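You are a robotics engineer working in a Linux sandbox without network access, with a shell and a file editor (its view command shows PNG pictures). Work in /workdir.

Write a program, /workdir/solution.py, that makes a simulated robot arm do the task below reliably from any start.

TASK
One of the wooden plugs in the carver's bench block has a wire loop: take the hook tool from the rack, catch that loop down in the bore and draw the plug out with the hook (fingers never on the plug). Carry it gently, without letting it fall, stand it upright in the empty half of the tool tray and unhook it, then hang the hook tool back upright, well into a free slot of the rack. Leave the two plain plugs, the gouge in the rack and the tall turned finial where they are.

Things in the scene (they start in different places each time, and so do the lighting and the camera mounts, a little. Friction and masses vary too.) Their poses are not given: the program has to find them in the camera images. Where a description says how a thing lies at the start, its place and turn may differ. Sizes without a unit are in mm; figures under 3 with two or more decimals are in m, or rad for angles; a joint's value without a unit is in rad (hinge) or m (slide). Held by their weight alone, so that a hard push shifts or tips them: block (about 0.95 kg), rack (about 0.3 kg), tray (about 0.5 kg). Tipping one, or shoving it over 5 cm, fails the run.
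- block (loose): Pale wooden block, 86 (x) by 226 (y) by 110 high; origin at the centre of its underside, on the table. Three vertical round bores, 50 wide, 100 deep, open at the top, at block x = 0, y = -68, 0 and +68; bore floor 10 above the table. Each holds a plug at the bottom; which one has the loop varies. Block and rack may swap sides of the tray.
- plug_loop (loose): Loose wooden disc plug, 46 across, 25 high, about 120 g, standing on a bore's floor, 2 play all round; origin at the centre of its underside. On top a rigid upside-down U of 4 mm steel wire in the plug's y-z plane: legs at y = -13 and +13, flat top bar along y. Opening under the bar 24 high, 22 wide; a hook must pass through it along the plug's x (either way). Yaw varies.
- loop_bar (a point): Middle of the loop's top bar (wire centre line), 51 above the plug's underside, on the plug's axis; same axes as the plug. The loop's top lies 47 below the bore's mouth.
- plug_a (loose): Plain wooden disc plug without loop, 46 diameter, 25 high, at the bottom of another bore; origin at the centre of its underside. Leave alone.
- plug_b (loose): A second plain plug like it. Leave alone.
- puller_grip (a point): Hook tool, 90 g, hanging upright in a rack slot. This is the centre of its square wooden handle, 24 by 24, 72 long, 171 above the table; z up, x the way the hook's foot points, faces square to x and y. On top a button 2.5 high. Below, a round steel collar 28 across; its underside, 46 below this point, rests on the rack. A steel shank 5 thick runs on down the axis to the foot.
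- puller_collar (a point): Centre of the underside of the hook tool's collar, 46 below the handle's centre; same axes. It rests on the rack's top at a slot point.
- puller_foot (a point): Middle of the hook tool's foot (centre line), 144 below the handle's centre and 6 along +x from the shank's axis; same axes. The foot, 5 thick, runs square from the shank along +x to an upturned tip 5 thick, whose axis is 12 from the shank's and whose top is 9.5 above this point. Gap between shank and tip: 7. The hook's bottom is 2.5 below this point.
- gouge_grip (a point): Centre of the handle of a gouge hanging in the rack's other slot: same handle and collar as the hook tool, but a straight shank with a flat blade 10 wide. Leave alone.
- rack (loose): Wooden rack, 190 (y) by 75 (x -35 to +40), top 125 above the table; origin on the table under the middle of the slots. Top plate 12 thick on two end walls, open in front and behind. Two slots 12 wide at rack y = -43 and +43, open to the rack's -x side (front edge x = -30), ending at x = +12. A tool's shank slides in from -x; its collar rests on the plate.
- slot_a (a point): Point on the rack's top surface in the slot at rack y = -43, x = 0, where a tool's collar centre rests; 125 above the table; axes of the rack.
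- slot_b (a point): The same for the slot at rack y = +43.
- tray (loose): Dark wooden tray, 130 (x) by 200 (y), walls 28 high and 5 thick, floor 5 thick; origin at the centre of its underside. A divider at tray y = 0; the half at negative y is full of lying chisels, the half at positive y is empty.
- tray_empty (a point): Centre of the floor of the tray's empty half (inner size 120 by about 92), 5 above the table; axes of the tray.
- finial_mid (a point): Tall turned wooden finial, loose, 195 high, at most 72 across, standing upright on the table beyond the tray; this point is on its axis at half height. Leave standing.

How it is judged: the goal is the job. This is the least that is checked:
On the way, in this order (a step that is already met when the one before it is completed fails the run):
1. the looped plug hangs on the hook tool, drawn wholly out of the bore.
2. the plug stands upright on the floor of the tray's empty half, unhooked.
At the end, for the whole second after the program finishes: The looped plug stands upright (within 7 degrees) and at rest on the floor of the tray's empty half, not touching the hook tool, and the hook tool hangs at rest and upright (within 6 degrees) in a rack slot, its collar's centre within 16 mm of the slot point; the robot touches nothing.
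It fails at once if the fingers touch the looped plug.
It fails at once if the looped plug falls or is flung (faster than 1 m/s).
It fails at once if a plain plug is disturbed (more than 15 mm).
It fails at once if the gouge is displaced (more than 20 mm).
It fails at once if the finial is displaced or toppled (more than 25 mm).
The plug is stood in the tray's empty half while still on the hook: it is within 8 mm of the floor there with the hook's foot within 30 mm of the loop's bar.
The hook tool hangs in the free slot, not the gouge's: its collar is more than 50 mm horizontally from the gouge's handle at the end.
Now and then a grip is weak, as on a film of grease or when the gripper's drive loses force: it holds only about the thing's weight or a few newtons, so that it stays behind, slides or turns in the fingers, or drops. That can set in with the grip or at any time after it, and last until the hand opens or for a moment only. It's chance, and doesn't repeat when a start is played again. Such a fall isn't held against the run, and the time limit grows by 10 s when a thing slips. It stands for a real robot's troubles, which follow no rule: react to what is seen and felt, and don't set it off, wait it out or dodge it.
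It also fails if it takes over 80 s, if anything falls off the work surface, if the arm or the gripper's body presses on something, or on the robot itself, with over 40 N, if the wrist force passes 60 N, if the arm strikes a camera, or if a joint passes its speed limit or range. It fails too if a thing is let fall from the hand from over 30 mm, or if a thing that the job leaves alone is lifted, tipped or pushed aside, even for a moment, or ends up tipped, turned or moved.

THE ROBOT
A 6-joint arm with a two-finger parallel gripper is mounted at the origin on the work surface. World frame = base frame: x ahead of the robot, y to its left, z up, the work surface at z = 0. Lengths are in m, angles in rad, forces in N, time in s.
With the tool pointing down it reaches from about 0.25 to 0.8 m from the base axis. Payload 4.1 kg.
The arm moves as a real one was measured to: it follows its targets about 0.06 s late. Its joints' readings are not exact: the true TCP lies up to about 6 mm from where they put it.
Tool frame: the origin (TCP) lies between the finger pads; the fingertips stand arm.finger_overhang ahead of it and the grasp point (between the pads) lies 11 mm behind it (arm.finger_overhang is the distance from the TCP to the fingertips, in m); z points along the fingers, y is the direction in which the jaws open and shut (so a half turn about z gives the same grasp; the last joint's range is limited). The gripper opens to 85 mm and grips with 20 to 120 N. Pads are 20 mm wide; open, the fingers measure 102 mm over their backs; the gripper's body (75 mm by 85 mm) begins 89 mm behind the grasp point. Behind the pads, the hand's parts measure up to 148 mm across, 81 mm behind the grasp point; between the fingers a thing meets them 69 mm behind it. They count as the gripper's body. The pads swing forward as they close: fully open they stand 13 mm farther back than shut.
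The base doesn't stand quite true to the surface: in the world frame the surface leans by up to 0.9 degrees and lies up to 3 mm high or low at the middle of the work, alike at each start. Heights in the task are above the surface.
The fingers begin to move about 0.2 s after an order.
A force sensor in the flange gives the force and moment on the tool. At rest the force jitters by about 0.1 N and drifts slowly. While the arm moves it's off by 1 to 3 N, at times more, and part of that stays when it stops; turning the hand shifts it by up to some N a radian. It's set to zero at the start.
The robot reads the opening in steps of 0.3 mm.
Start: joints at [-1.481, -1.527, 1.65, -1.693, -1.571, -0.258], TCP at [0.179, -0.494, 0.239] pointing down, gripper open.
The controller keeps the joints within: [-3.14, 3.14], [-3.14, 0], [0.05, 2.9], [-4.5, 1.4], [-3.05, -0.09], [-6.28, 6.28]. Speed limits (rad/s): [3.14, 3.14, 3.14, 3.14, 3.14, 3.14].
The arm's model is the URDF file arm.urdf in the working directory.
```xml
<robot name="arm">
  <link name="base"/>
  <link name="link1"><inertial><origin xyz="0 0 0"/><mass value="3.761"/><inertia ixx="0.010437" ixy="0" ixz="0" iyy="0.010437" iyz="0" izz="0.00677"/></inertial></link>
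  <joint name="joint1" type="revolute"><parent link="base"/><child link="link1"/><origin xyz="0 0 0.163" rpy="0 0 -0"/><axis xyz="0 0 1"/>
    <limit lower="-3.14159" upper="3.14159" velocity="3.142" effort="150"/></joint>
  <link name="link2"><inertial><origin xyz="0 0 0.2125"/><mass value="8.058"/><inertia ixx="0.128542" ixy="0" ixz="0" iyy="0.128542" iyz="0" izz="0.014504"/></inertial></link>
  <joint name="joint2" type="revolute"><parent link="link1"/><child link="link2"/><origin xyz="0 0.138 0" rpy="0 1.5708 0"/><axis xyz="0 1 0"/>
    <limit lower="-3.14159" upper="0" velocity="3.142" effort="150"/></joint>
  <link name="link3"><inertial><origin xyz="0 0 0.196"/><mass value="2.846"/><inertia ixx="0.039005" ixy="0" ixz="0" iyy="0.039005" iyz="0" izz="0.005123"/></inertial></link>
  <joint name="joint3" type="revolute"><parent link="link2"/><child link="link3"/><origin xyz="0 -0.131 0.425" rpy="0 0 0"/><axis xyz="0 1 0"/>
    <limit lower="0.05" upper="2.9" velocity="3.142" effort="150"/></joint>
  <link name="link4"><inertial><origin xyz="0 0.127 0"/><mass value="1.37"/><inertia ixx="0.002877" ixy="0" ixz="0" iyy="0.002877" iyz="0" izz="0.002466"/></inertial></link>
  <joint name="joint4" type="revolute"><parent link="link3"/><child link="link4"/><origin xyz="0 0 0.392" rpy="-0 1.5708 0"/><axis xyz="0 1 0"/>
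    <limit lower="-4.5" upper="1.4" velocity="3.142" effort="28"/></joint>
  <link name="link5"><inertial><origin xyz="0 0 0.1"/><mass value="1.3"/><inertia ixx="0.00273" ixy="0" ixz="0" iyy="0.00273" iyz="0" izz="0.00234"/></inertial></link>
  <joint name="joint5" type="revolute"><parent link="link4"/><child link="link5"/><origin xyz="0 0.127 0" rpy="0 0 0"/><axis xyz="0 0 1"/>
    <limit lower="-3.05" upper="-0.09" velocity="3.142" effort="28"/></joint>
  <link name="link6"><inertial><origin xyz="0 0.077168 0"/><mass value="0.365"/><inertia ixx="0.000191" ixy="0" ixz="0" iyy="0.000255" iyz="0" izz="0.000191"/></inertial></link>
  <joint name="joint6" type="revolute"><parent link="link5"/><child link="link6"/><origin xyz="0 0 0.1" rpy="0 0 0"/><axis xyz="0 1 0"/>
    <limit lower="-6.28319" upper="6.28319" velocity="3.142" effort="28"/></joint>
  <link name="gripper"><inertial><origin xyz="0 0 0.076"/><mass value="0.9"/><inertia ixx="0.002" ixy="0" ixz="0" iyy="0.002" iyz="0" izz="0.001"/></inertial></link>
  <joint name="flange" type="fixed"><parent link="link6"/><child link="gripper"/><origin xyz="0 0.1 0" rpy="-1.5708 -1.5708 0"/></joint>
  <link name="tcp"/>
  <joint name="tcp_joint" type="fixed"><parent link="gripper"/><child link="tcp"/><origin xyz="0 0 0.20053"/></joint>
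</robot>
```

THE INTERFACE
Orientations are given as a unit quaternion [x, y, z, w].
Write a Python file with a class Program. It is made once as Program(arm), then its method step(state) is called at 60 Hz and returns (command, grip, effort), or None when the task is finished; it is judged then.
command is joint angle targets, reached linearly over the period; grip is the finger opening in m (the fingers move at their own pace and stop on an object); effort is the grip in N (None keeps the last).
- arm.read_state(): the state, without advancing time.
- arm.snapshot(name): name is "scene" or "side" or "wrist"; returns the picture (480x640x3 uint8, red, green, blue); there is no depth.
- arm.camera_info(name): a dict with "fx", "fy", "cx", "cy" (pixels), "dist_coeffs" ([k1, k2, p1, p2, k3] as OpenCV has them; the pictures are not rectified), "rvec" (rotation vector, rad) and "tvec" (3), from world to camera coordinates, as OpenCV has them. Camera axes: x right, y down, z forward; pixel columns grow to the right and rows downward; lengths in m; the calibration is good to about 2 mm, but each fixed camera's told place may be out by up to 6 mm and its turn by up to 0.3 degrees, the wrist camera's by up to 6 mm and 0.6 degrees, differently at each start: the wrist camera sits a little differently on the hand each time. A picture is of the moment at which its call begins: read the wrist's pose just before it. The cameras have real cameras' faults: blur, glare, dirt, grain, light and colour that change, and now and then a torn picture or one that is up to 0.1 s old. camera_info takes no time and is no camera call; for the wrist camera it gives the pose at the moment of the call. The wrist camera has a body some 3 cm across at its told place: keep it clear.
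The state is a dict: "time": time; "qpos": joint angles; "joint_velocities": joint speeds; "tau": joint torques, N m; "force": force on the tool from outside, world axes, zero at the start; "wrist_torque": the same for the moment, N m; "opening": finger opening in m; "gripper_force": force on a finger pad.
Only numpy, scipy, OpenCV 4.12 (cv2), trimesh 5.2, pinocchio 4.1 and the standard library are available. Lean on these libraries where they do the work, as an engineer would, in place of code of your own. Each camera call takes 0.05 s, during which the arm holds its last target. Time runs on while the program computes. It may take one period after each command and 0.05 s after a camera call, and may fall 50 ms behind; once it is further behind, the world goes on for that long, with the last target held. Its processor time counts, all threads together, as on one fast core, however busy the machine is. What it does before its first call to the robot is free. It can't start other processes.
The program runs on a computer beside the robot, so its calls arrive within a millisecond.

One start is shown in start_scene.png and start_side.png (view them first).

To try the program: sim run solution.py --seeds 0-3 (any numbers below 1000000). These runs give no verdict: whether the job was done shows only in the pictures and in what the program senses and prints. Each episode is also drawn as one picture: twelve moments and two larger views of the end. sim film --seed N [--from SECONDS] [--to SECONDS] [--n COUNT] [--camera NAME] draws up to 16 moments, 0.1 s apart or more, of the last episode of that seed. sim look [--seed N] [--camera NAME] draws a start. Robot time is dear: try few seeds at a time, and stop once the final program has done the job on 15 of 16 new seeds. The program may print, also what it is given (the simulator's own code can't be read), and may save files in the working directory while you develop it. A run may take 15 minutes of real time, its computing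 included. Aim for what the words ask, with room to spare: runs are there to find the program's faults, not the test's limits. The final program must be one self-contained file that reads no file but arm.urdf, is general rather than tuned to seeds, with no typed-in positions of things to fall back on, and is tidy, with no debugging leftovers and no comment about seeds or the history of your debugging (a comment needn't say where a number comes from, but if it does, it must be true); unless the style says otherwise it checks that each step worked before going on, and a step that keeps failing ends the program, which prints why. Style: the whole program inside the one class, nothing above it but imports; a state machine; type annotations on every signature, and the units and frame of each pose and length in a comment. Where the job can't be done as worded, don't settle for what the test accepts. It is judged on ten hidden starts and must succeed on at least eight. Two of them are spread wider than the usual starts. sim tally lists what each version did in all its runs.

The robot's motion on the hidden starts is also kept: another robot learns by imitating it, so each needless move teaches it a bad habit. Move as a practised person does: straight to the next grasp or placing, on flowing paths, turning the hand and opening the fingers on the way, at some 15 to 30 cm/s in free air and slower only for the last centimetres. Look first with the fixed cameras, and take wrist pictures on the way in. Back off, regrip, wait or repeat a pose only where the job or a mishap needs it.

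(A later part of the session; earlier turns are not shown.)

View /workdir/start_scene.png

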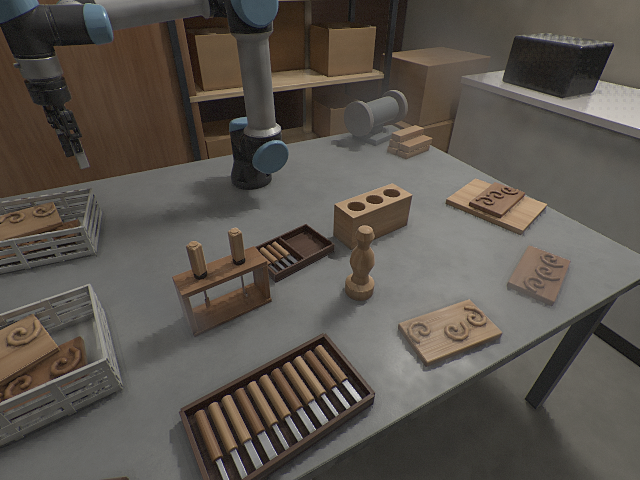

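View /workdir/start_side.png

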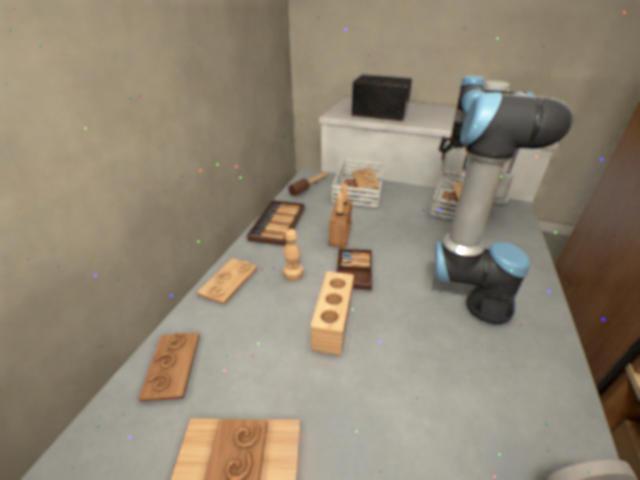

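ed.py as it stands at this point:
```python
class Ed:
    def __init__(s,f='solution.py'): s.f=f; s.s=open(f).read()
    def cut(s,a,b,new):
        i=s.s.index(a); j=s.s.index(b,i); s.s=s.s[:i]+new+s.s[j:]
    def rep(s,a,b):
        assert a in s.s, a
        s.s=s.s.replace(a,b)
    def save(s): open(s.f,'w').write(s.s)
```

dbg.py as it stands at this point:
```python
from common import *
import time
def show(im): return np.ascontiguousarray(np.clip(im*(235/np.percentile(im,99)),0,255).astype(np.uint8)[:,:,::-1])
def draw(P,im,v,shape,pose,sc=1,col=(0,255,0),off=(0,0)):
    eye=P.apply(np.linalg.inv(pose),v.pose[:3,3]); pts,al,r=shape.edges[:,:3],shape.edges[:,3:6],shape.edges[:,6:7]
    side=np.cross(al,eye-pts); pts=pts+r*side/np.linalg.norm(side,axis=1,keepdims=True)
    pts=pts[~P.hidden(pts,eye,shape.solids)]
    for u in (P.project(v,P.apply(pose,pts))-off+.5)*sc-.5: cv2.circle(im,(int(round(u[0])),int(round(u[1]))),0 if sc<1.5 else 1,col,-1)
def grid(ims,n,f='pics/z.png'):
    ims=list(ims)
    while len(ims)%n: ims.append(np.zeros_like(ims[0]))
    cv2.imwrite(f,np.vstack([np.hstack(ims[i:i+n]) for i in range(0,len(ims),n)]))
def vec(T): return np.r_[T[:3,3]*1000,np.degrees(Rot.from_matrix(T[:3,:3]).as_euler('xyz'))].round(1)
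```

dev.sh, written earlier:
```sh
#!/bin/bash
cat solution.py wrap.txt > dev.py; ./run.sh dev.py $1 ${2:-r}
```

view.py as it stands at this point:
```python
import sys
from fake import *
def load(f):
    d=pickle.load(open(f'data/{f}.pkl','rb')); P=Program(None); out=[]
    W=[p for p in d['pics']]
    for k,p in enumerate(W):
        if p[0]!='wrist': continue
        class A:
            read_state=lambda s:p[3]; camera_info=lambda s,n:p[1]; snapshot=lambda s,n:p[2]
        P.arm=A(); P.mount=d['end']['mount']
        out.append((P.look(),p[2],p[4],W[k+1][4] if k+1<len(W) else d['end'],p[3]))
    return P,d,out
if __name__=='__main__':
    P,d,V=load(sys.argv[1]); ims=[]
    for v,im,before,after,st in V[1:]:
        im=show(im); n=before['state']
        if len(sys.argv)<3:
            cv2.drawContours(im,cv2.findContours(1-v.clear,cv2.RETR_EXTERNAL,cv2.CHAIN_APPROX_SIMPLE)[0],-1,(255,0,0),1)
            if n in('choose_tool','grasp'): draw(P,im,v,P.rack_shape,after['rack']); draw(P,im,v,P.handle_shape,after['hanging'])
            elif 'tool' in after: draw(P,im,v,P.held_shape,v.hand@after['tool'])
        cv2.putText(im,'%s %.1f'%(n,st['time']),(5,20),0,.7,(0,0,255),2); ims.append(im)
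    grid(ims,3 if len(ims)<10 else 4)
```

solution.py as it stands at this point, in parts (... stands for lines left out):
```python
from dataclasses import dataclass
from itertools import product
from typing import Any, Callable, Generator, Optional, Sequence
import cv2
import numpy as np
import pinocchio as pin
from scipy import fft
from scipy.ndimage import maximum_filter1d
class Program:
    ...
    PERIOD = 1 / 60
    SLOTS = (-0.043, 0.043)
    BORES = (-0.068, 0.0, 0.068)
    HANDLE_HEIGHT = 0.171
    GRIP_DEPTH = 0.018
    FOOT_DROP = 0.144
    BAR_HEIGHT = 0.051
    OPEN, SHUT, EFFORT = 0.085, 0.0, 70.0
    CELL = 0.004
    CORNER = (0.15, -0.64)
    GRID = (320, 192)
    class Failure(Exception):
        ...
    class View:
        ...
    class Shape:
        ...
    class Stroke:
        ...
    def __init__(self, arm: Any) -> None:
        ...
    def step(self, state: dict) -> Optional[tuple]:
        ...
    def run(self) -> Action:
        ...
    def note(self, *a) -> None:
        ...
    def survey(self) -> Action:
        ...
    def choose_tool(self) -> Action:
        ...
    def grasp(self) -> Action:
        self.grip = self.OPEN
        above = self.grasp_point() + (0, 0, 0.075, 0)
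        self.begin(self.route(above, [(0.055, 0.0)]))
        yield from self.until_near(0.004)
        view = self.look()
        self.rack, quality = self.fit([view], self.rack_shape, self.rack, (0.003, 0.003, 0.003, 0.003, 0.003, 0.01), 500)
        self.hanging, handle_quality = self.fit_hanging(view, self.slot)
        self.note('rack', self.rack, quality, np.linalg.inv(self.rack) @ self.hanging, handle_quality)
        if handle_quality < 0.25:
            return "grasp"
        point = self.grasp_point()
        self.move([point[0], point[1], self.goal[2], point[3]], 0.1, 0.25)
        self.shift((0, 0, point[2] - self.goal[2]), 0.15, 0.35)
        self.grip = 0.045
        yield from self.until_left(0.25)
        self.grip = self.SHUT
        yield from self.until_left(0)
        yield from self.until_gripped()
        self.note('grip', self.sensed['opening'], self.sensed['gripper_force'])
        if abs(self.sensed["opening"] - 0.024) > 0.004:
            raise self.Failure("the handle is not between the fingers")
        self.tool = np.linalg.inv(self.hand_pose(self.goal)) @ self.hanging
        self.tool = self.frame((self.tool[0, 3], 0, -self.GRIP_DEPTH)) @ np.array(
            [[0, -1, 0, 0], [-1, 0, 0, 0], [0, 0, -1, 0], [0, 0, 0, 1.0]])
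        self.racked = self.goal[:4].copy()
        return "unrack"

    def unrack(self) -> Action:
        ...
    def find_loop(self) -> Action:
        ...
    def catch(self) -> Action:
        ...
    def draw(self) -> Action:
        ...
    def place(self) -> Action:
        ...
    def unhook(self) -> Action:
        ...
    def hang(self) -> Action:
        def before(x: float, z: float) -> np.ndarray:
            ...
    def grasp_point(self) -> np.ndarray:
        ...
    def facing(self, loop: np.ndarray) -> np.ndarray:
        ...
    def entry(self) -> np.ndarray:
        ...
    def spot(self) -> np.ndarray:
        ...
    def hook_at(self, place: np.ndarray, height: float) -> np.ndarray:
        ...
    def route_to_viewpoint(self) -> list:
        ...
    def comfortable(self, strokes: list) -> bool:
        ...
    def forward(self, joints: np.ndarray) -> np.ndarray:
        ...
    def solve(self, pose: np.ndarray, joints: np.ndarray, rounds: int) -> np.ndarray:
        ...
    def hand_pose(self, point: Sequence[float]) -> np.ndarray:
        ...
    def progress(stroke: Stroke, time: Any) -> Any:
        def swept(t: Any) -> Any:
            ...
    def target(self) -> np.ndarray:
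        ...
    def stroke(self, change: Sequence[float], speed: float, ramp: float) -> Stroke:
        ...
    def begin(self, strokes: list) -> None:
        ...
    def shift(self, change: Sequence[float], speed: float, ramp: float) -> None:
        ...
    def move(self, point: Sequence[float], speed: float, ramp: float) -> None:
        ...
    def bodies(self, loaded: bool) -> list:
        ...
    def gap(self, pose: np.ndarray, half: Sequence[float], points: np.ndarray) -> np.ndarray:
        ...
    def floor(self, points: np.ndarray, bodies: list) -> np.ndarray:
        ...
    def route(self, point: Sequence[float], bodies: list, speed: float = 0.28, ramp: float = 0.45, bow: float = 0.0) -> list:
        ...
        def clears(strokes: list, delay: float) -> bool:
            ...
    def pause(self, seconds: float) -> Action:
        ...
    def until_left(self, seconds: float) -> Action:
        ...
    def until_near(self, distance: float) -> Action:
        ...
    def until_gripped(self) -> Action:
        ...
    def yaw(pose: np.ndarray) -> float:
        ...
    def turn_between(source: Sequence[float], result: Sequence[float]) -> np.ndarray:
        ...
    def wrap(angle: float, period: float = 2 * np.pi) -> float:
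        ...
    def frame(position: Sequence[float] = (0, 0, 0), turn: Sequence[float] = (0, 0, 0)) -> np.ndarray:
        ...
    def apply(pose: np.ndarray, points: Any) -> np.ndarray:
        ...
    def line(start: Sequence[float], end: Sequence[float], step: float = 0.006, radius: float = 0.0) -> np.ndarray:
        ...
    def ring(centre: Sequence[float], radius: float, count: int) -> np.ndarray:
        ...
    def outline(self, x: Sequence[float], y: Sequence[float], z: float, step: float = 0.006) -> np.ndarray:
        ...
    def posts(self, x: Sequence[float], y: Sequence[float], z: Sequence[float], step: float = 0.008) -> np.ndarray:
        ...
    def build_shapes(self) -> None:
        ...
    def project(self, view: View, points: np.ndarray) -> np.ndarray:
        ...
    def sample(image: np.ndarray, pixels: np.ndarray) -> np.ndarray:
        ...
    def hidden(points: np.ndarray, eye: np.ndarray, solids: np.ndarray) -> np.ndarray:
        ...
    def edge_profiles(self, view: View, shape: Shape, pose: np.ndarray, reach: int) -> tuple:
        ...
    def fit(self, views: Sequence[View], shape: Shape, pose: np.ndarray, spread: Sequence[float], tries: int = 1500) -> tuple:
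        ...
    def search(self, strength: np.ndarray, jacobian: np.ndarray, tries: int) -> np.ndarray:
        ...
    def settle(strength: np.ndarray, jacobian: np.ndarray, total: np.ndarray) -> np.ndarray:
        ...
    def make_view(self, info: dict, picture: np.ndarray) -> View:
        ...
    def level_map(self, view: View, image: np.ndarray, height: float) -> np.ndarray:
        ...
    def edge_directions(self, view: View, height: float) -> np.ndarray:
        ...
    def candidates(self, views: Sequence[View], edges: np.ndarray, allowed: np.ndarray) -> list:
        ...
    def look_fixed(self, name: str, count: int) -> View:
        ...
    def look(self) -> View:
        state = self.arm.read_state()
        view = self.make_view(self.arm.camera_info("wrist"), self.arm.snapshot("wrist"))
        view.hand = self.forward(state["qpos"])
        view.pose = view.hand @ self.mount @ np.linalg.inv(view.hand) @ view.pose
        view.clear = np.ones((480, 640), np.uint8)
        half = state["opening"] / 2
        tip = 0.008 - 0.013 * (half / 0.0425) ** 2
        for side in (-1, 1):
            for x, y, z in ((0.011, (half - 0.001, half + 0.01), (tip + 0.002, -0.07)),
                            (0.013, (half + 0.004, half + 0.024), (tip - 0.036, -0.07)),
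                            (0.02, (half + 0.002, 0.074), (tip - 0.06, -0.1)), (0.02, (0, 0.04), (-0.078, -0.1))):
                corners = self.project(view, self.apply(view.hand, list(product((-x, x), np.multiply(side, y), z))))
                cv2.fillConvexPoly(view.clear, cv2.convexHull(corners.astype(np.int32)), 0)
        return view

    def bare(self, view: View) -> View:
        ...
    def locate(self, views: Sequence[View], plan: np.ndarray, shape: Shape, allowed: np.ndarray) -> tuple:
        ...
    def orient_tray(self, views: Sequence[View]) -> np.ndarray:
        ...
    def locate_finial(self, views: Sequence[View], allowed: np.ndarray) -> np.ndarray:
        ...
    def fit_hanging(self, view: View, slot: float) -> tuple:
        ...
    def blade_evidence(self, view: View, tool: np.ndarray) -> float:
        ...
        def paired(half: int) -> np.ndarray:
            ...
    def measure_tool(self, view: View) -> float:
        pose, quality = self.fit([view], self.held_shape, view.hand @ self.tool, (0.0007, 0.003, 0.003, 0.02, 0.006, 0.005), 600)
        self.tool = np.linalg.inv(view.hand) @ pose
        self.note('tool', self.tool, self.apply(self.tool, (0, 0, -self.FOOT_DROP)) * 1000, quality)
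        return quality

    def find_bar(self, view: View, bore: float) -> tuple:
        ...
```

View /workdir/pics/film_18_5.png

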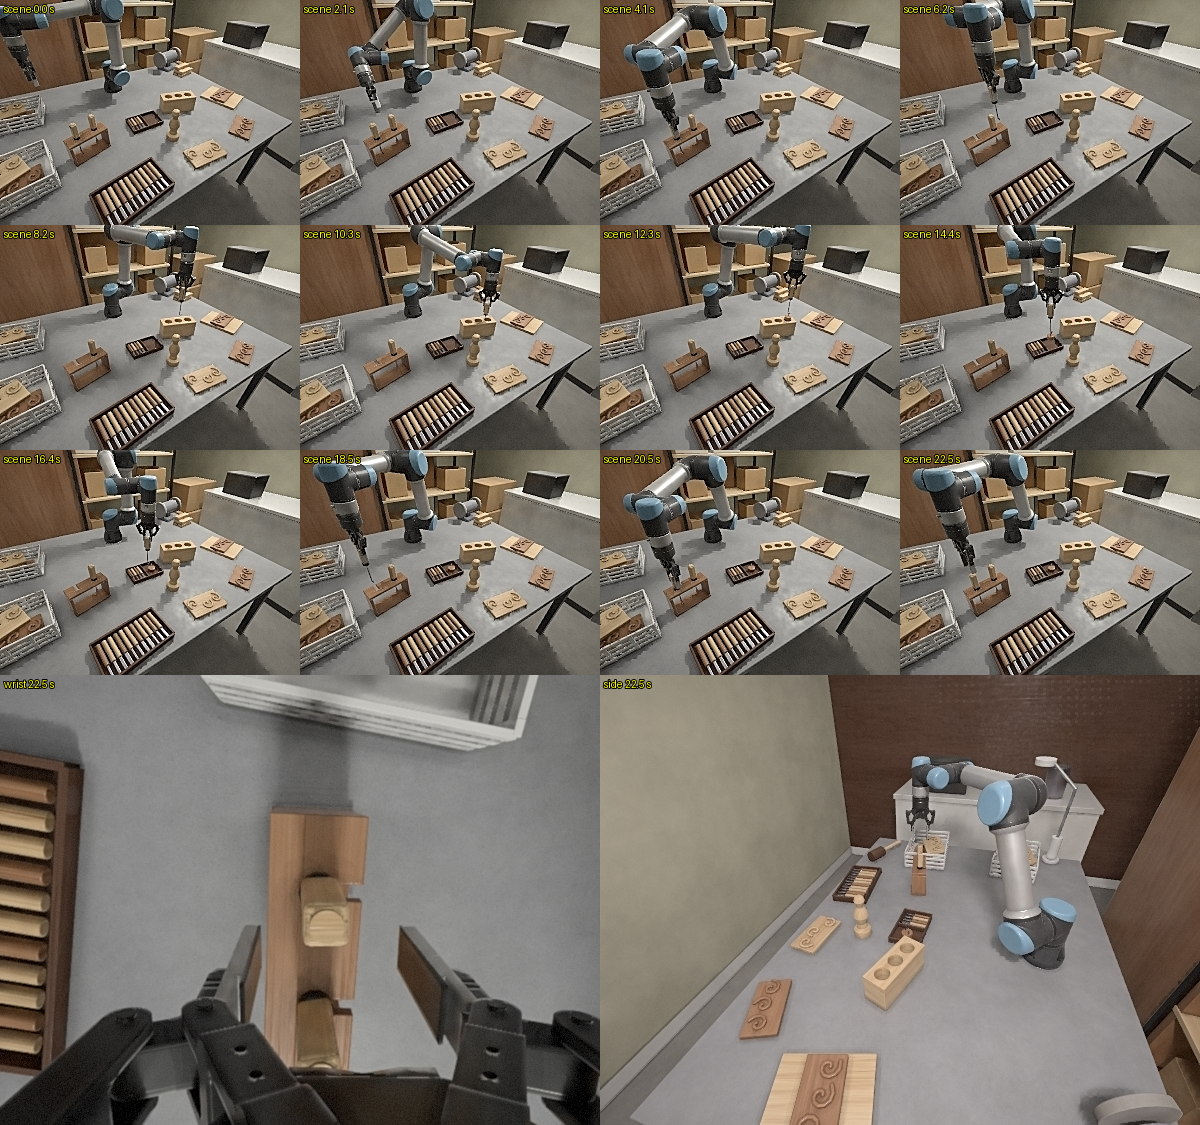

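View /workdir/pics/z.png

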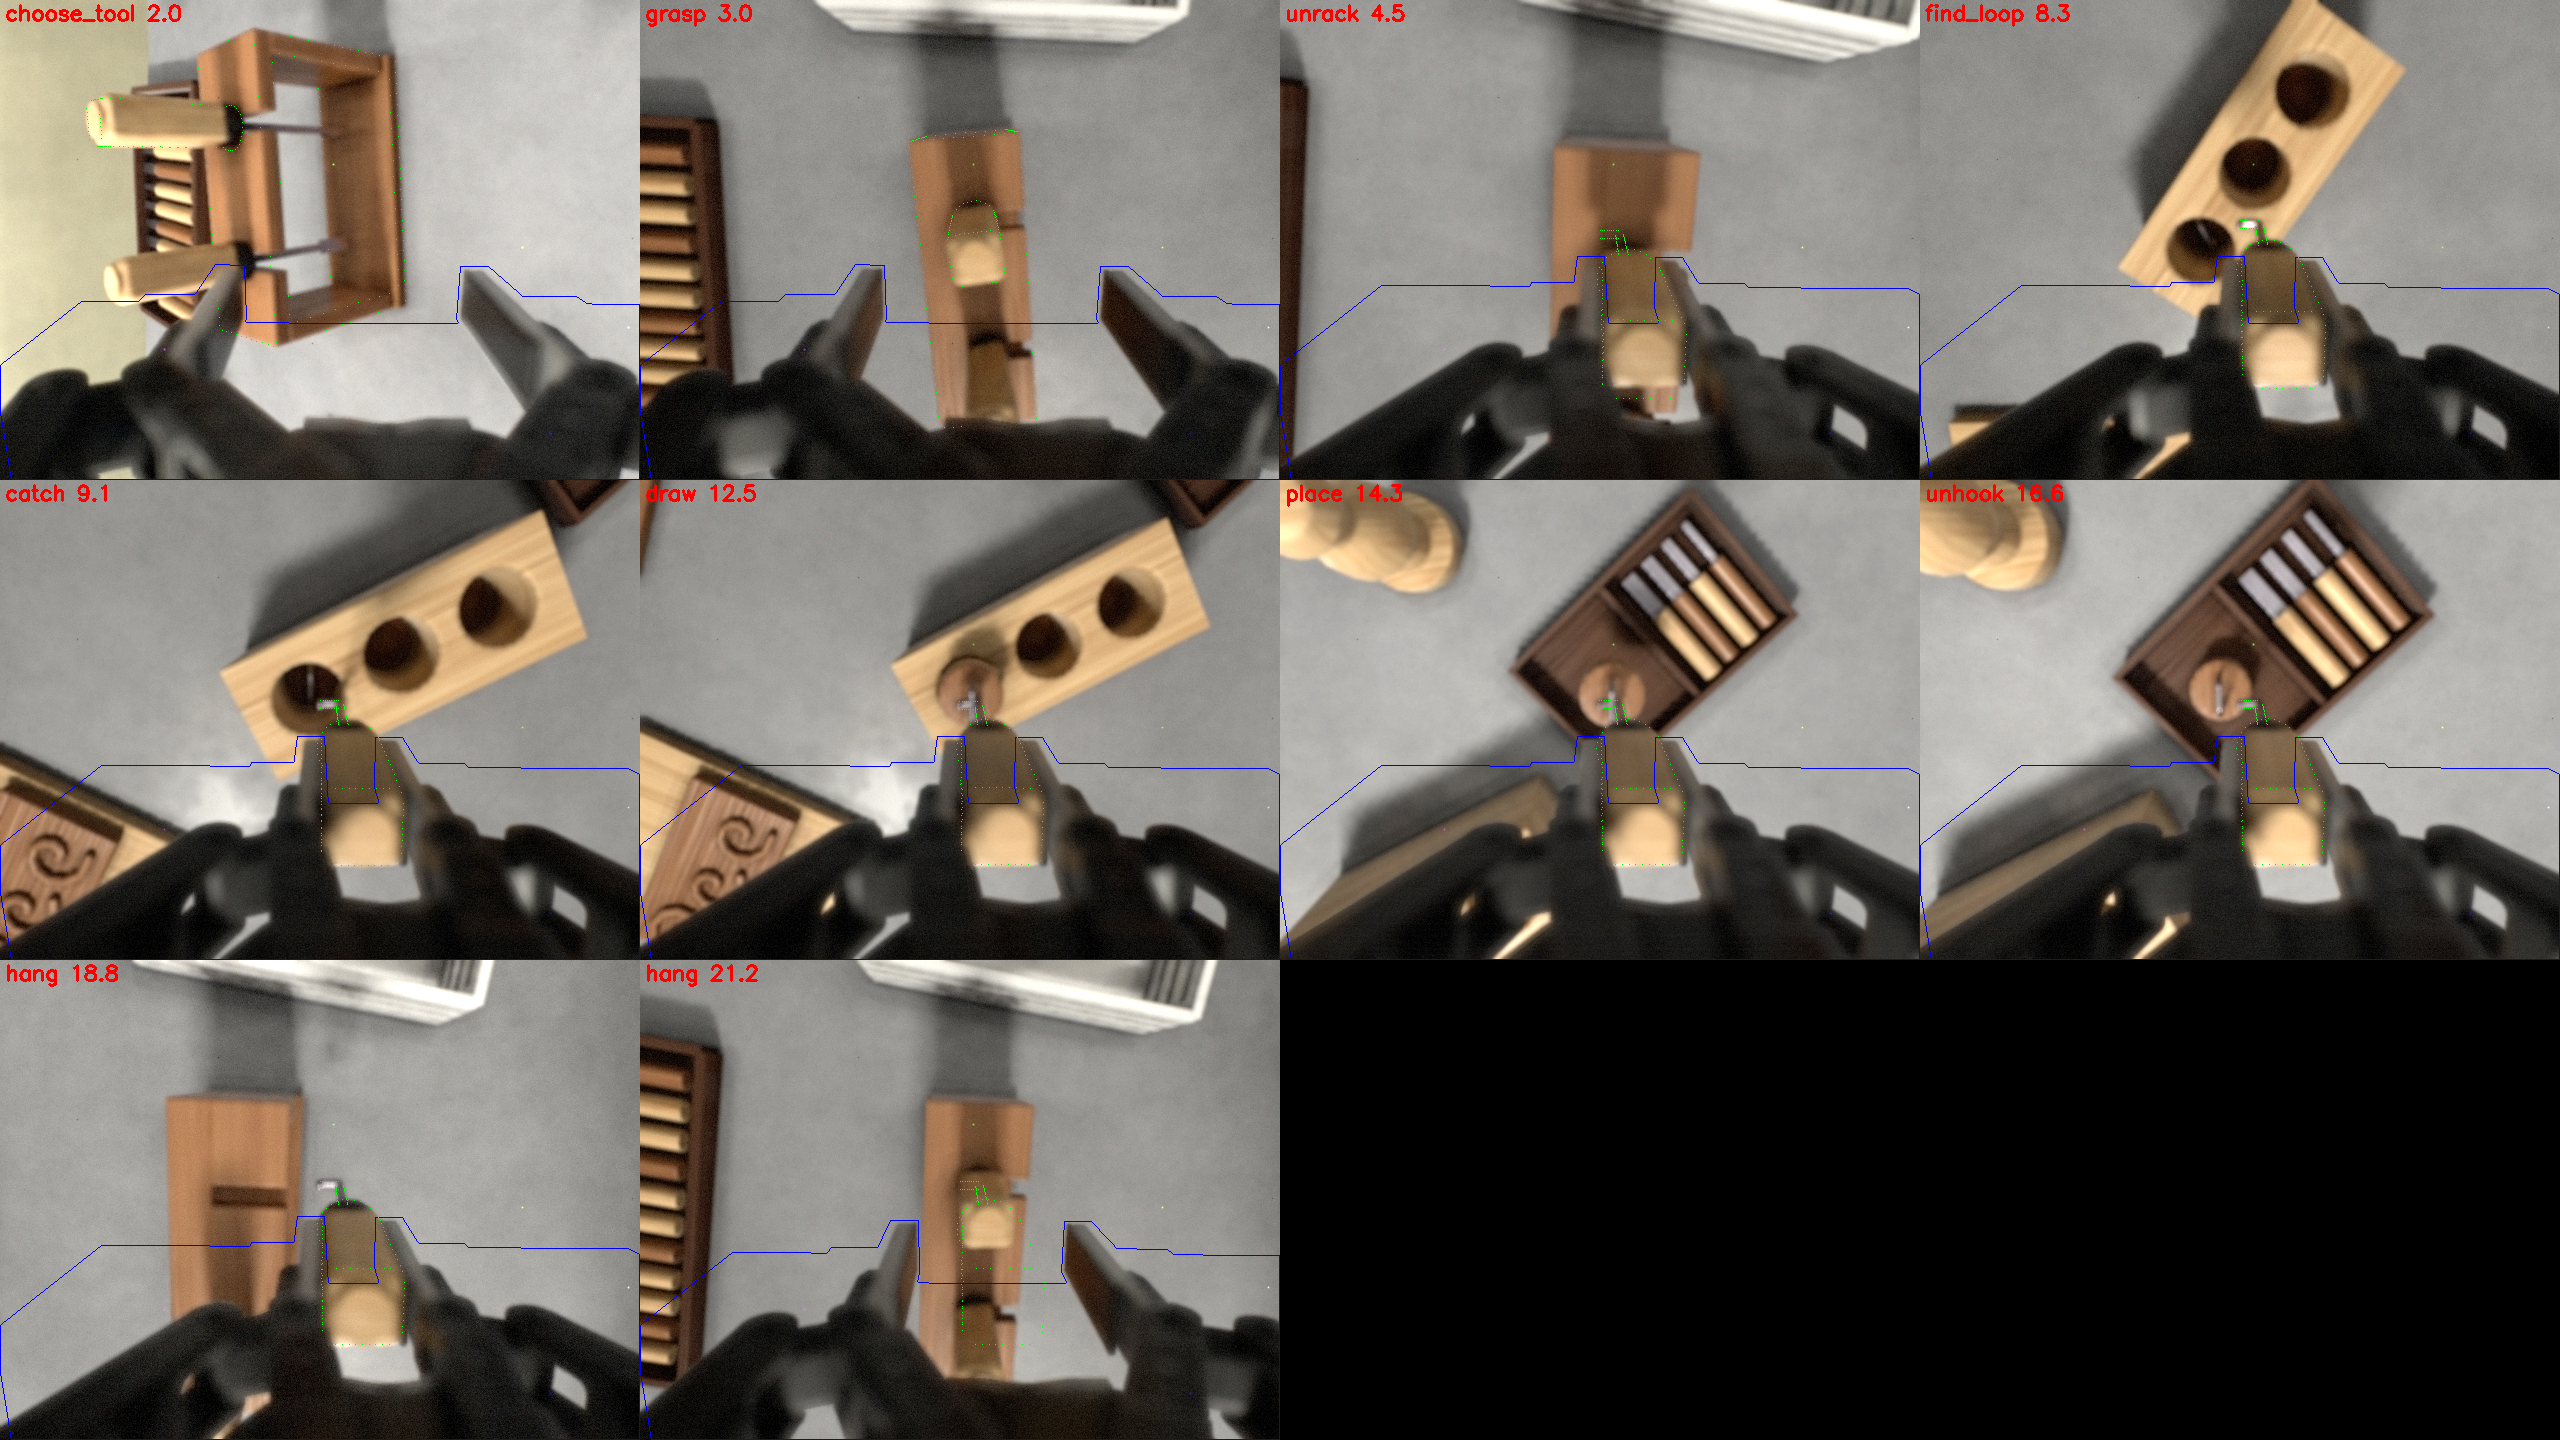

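```bash
cd /workdir; python3 - <<'E'
from ed import Ed
e=Ed()
e.cut("        for side in (-1, 1):\n            for x, y, z in","        return view",'''        for side in (-1, 1):
            for x, y, z in ((0.011, (half, half + 0.01), (tip + 0.002, -0.08)),
                            (0.009, (half + 0.004, half + 0.018), (tip - 0.04, -0.08)),
                            (0.014, (half + 0.002, 0.074), (tip - 0.075, -0.11)), (0.012, (0, 0.04), (-0.105, -0.11))):
                corners = self.project(view, self.apply(view.hand, list(product((-x - 0.02 * (z[1] < -0.1), x), np.multiply(side, y), z))))
                cv2.fillConvexPoly(view.clear, cv2.convexHull(corners.astype(np.int32)), 0)
''')
e.rep("self.fit([view], self.held_shape, view.hand @ self.tool,","self.fit([self.bare(view)], self.held_shape, view.hand @ self.gripped,")
e.rep("        self.racked = self.goal","        self.gripped = self.tool\n        self.racked = self.goal")
e.save()
E
cat > plot.py <<'E'
import sys
from dbg import *
def plot(f):
    d=pickle.load(open(f'data/{f}.pkl','rb')); L=d['log']; t=np.array([l[0]['time'] for l in L]); F=np.array([l[0]['force'] for l in L]); M=np.array([l[0]['wrist_torque'] for l in L])
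    X=np.array([fk(l[0]['qpos'])[:3,3] for l in L]); sp=np.r_[0,np.linalg.norm(np.diff(X,axis=0),axis=1)/np.diff(t)]
    im=np.full((900,1900,3),255,np.uint8); sx=1880/t[-1]
    def ln(y,y0,k,c): cv2.polylines(im,[np.c_[t*sx,y0-y*k].astype(np.int32)],False,c,1)
    for k in range(-5,6): cv2.line(im,(0,200+k*35),(1900,200+k*35),(225,225,225) if k else (150,150,150))
    for k,c in enumerate([(0,0,255),(0,160,0),(255,0,0)]): ln(F[:,k],200,35,c); ln(M[:,k],470,200,c)
    for k in range(4): cv2.line(im,(0,890-k*60),(1900,890-k*60),(225,225,225))
    ln(sp,890,600,(0,0,0)); ln(X[:,2],890,600,(255,0,0)); ln(np.array([l[0]['opening'] for l in L]),680,1200,(0,140,255)); ln(np.array([l[0]['gripper_force'] for l in L]),680,1,(255,0,255))
    for k in range(1,len(L)):
        if L[k][3]!=L[k-1][3]: cv2.line(im,(int(t[k]*sx),0),(int(t[k]*sx),900),(200,200,200)); cv2.putText(im,'%s %.1f'%(L[k][3],t[k]),(int(t[k]*sx),15+(k%2)*15),0,.5,(0,0,0))
    return im
grid([plot(f) for f in sys.argv[1:]],1,'pics/z2.png')
E
python3 plot.py r_5; ./dev.sh 6-9 | grep -v "halves\|finials\|survey\|fingers" | cut -c1-170
```

View /workdir/pics/z2.png

```text
seed 6: ran (22.39 s, 0.31 s of it while the program computed)
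  peaks (forces smoothed over 0.04 s; joint_speed as a share of its limit): {'wrist_N': 4.26, 'joint_speed': 0.52}
  printed:
    0.00 tray [414.0, 101.3, -4.4, 0.0, 0.0, -17.0] finial [672.0, 61.9, -4.4, 0.0, 0.0, 0.0]
    0.00 choose_tool
    4.08 rack [621.7, 185.1, -6.5, -0.1, -0.8, -29.0] 0.611
    4.08 blades (0.340 -0.167) ([-2.1, -42.8, 173.7, 0.0, 0.1, -33.7] [-1.8, 43.2, 172.4, 0.2, -0.0, 12.0]) (0.484 0.534)
    4.08 grasp
    5.04 rack [621.7, 186.3, -5.3, -0.1, -0.8, -29.0] 0.721 [-3.6, 42.3, 170.4, 0.2, -0.0, 19.2] 0.480
    6.16 grip 0.023 65.477
    6.16 unrack
    6.51 tool [-1.9, 1.7, -14.0, -179.5, -0.3, -90.1] [-3.0, 2.38, 130.01] 0.365
    7.04 find_loop
    9.18 tool [-1.7, 1.3, -15.0, 179.5, 0.2, -90.1] [-0.35, 0.69, 129.04] 0.413
    9.18 block [463.7, -200.0, -2.3, -0.1, -0.0, -6.8] 0.646 (0.081 0.097 0.271)
    9.18 catch
    10.29 tool [-1.0, 0.9, -15.2, 179.5, 0.4, -90.0] [0.36, -0.18, 128.83] 0.469
    10.29 block [463.8, -199.3, -4.7, -0.1, -0.2, -6.8] 0.598 [-0.2, 68.5, 61.0, 0.0, 0.0, -67.6] 0.112
    11.94 draw
    13.68 tool [-1.2, 0.9, -14.9, 179.6, 0.3, -90.0] [-0.12, 0.06, 129.05] 0.458
    13.68 place
    15.36 tray [410.9, 99.8, -7.3, -0.0, -0.1, -16.7] 0.570
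    15.36 tool [-0.3, 0.8, -16.3, 179.8, 0.3, -89.8] [0.19, -0.06, 127.71] 0.456
    16.64 unhook
    17.59 hang
    18.68 tool [0.2, 0.8, -17.3, -179.9, 0.4, -90.0] [-0.03, -0.27, 126.72] 0.442
    18.68 rack [621.2, 185.7, -4.9, -0.1, -0.7, -28.8] 0.615
seed 7: ran (23.33 s, 0.23 s of it while the program computed)
  peaks (forces smoothed over 0.04 s; joint_speed as a share of its limit): {'wrist_N': 3.89, 'joint_speed': 0.97}
  printed:
    0.00 tray [571.2, -35.1, 0.8, 0.0, 0.0, -8.8] finial [722.2, 7.6, 1.2, 0.0, 0.0, 0.0]
    0.00 choose_tool
    1.85 rack [413.1, -261.9, -3.1, 0.3, -1.1, -14.9] 0.637
    1.85 blades (-0.835 -0.363) ([-0.5, -43.4, 174.3, -0.1, -0.0, -37.0] [-0.0, 44.3, 172.8, -0.0, 0.0, 18.3]) (0.742 0.591)
    1.85 grasp
    3.05 rack [409.7, -259.6, -3.3, 0.4, -0.7, -14.9] 0.589 [1.8, -43.6, 171.0, 0.1, 0.0, -22.0] 0.414
    4.18 grip 0.023 68.622
    4.18 unrack
    4.53 tool [-3.2, 0.6, -10.5, 179.7, 0.3, -90.0] [-2.53, -0.21, 133.5] 0.354
    5.07 find_loop
    8.57 tool [-1.4, 0.5, -14.0, -179.5, 0.2, -90.1] [-2.67, -0.1, 129.95] 0.571
    8.57 block [615.9, 364.8, -6.2, -0.0, 0.0, 13.4] 0.713 (0.065 0.396 0.064)
    8.57 catch
    9.83 tool [-2.1, 0.4, -12.3, -179.6, 0.2, -90.0] [-3.18, -0.08, 131.7] 0.517
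    9.83 block [616.0, 364.0, -5.6, -0.1, 0.0, 13.2] 0.663 [-0.2, -0.1, 61.0, 0.0, 0.0, 22.6] 0.373
    11.48 draw
    13.22 tool [-1.7, 0.2, -13.3, -179.4, 0.5, -90.1] [-3.32, -1.2, 130.67] 0.420
    13.22 place
    15.22 tray [573.5, -36.5, -5.1, -0.0, -0.1, -8.1] 0.684
    15.22 tool [-1.3, 0.0, -13.9, -179.3, 0.2, -90.1] [-3.14, -0.42, 130.06] 0.438
    16.52 unhook
    17.47 hang
    19.63 tool [-2.5, 0.3, -12.0, 180.0, 0.1, -90.1] [-2.4, -0.03, 132.01] 0.523
    19.63 rack [409.4, -259.6, -5.0, 0.5, -0.7, -14.8] 0.421
seed 8: stopped at 12.01 s: the force at the wrist passed 60 N (12.01 s, 0.38 s of it while the program computed)
  peaks (forces smoothed over 0.04 s; joint_speed as a share of its limit): {'wrist_N': 60.4, 'joint_speed': 0.69}
  printed:
    0.00 tray [546.8, -52.4, -8.7, 0.0, 0.0, -11.0] finial [724.9, 66.0, -4.6, 0.0, 0.0, 0.0]
    0.00 choose_tool
    4.08 rack [453.1, 322.7, -8.5, -0.3, -0.6, 14.4] 0.629
    4.08 blades (-0.460 0.353) ([-1.2, -42.7, 174.1, -0.0, 0.1, -41.3] [-2.1, 42.9, 173.3, 0.1, 0.0, 41.0]) (0.762 0.709)
    4.08 grasp
    5.09 rack [451.8, 323.8, -2.9, -0.1, -0.7, 14.3] 0.643 [1.6, -43.9, 169.6, -0.0, -0.1, 28.3] 0.445
    6.38 grip 0.023 68.833
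    6.38 unrack
    6.72 tool [0.2, 0.3, -20.5, -178.9, -0.0, -90.0] [-2.63, 0.39, 123.5] 0.260
    7.26 find_loop
    10.06 tool [3.6, -0.3, -16.0, 179.1, 0.1, -90.1] [5.94, -0.65, 128.02] 0.447
    10.06 block [467.3, -334.3, -2.2, 0.3, -0.1, -4.9] 0.731 (0.062 0.058 0.393)
    10.06 catch
    10.84 tool [2.8, 1.1, -15.2, 179.1, 0.7, -90.0] [5.07, -0.75, 128.78] 0.353
    10.84 block [467.1, -333.9, -2.6, 0.3, -0.1, -4.9] 0.689 [0.6, 68.2, 61.0, 0.0, 0.0, 19.4] 0.397
seed 9: ran (21.62 s, 0.35 s of it while the program computed)
  peaks (forces smoothed over 0.04 s; joint_speed as a share of its limit): {'wrist_N': 3.8, 'joint_speed': 0.63}
  printed:
    0.00 tray [550.8, -62.5, -4.2, 0.0, 0.0, -17.2] finial [718.3, 19.6, 0.6, 0.0, 0.0, 0.0]
    0.00 choose_tool
    1.95 rack [444.8, -384.8, -4.5, 0.3, -0.8, -18.4] 0.639
    1.95 blades (0.500 -0.583) ([-1.4, -43.0, 174.3, 0.0, 0.1, -31.6] [2.8, 43.3, 171.2, -0.1, -0.1, -35.9]) (0.649 0.754)
    1.95 grasp
    2.93 rack [442.8, -384.5, -5.1, 0.2, -0.4, -18.2] 0.608 [0.7, 42.8, 171.5, 0.0, -0.1, -19.7] 0.409
    4.05 grip 0.023 68.574
    4.05 unrack
    4.40 tool [-0.7, 1.7, -17.8, -179.1, -0.0, -90.1] [-3.01, 1.77, 126.15] 0.303
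    4.93 find_loop
    7.87 tool [-2.6, 0.2, -14.2, -179.9, 0.0, -90.0] [-2.74, 0.19, 129.78] 0.448
    7.87 block [622.4, 186.6, -4.2, -0.3, 0.0, 17.1] 0.680 (0.244 0.014 0.090)
    7.87 catch
    8.92 tool [-1.6, 0.2, -15.7, -179.7, 0.0, -90.0] [-2.44, 0.16, 128.31] 0.428
    8.92 block [622.1, 187.1, -3.1, -0.3, -0.1, 17.0] 0.674 [0.1, -67.7, 61.0, 0.0, 0.0, 72.9] 0.278
    10.57 draw
    12.30 tool [-2.5, 1.0, -14.1, -179.8, 0.3, -90.0] [-3.0, 0.22, 129.93] 0.454
    12.30 place
    13.67 tray [553.9, -64.2, -9.1, 0.0, -0.1, -16.8] 0.627
    13.67 tool [-2.2, 0.8, -14.4, -179.8, 0.3, -90.0] [-2.74, -0.0, 129.61] 0.409
    14.95 unhook
    15.90 hang
    17.92 tool [-3.4, 0.4, -12.9, 179.4, 0.1, -89.9] [-2.06, 0.28, 131.07] 0.462
    17.92 rack [443.1, -384.5, -4.7, 0.2, -0.4, -18.2] 0.548
seed 6 drawn, picture: /workdir/pics/film_22_6.png
seed 7 drawn, picture: /workdir/pics/film_22_7.png
seed 8 drawn, picture: /workdir/pics/film_22_8.png
seed 9 drawn, picture: /workdir/pics/film_22_9.png
4 run
```

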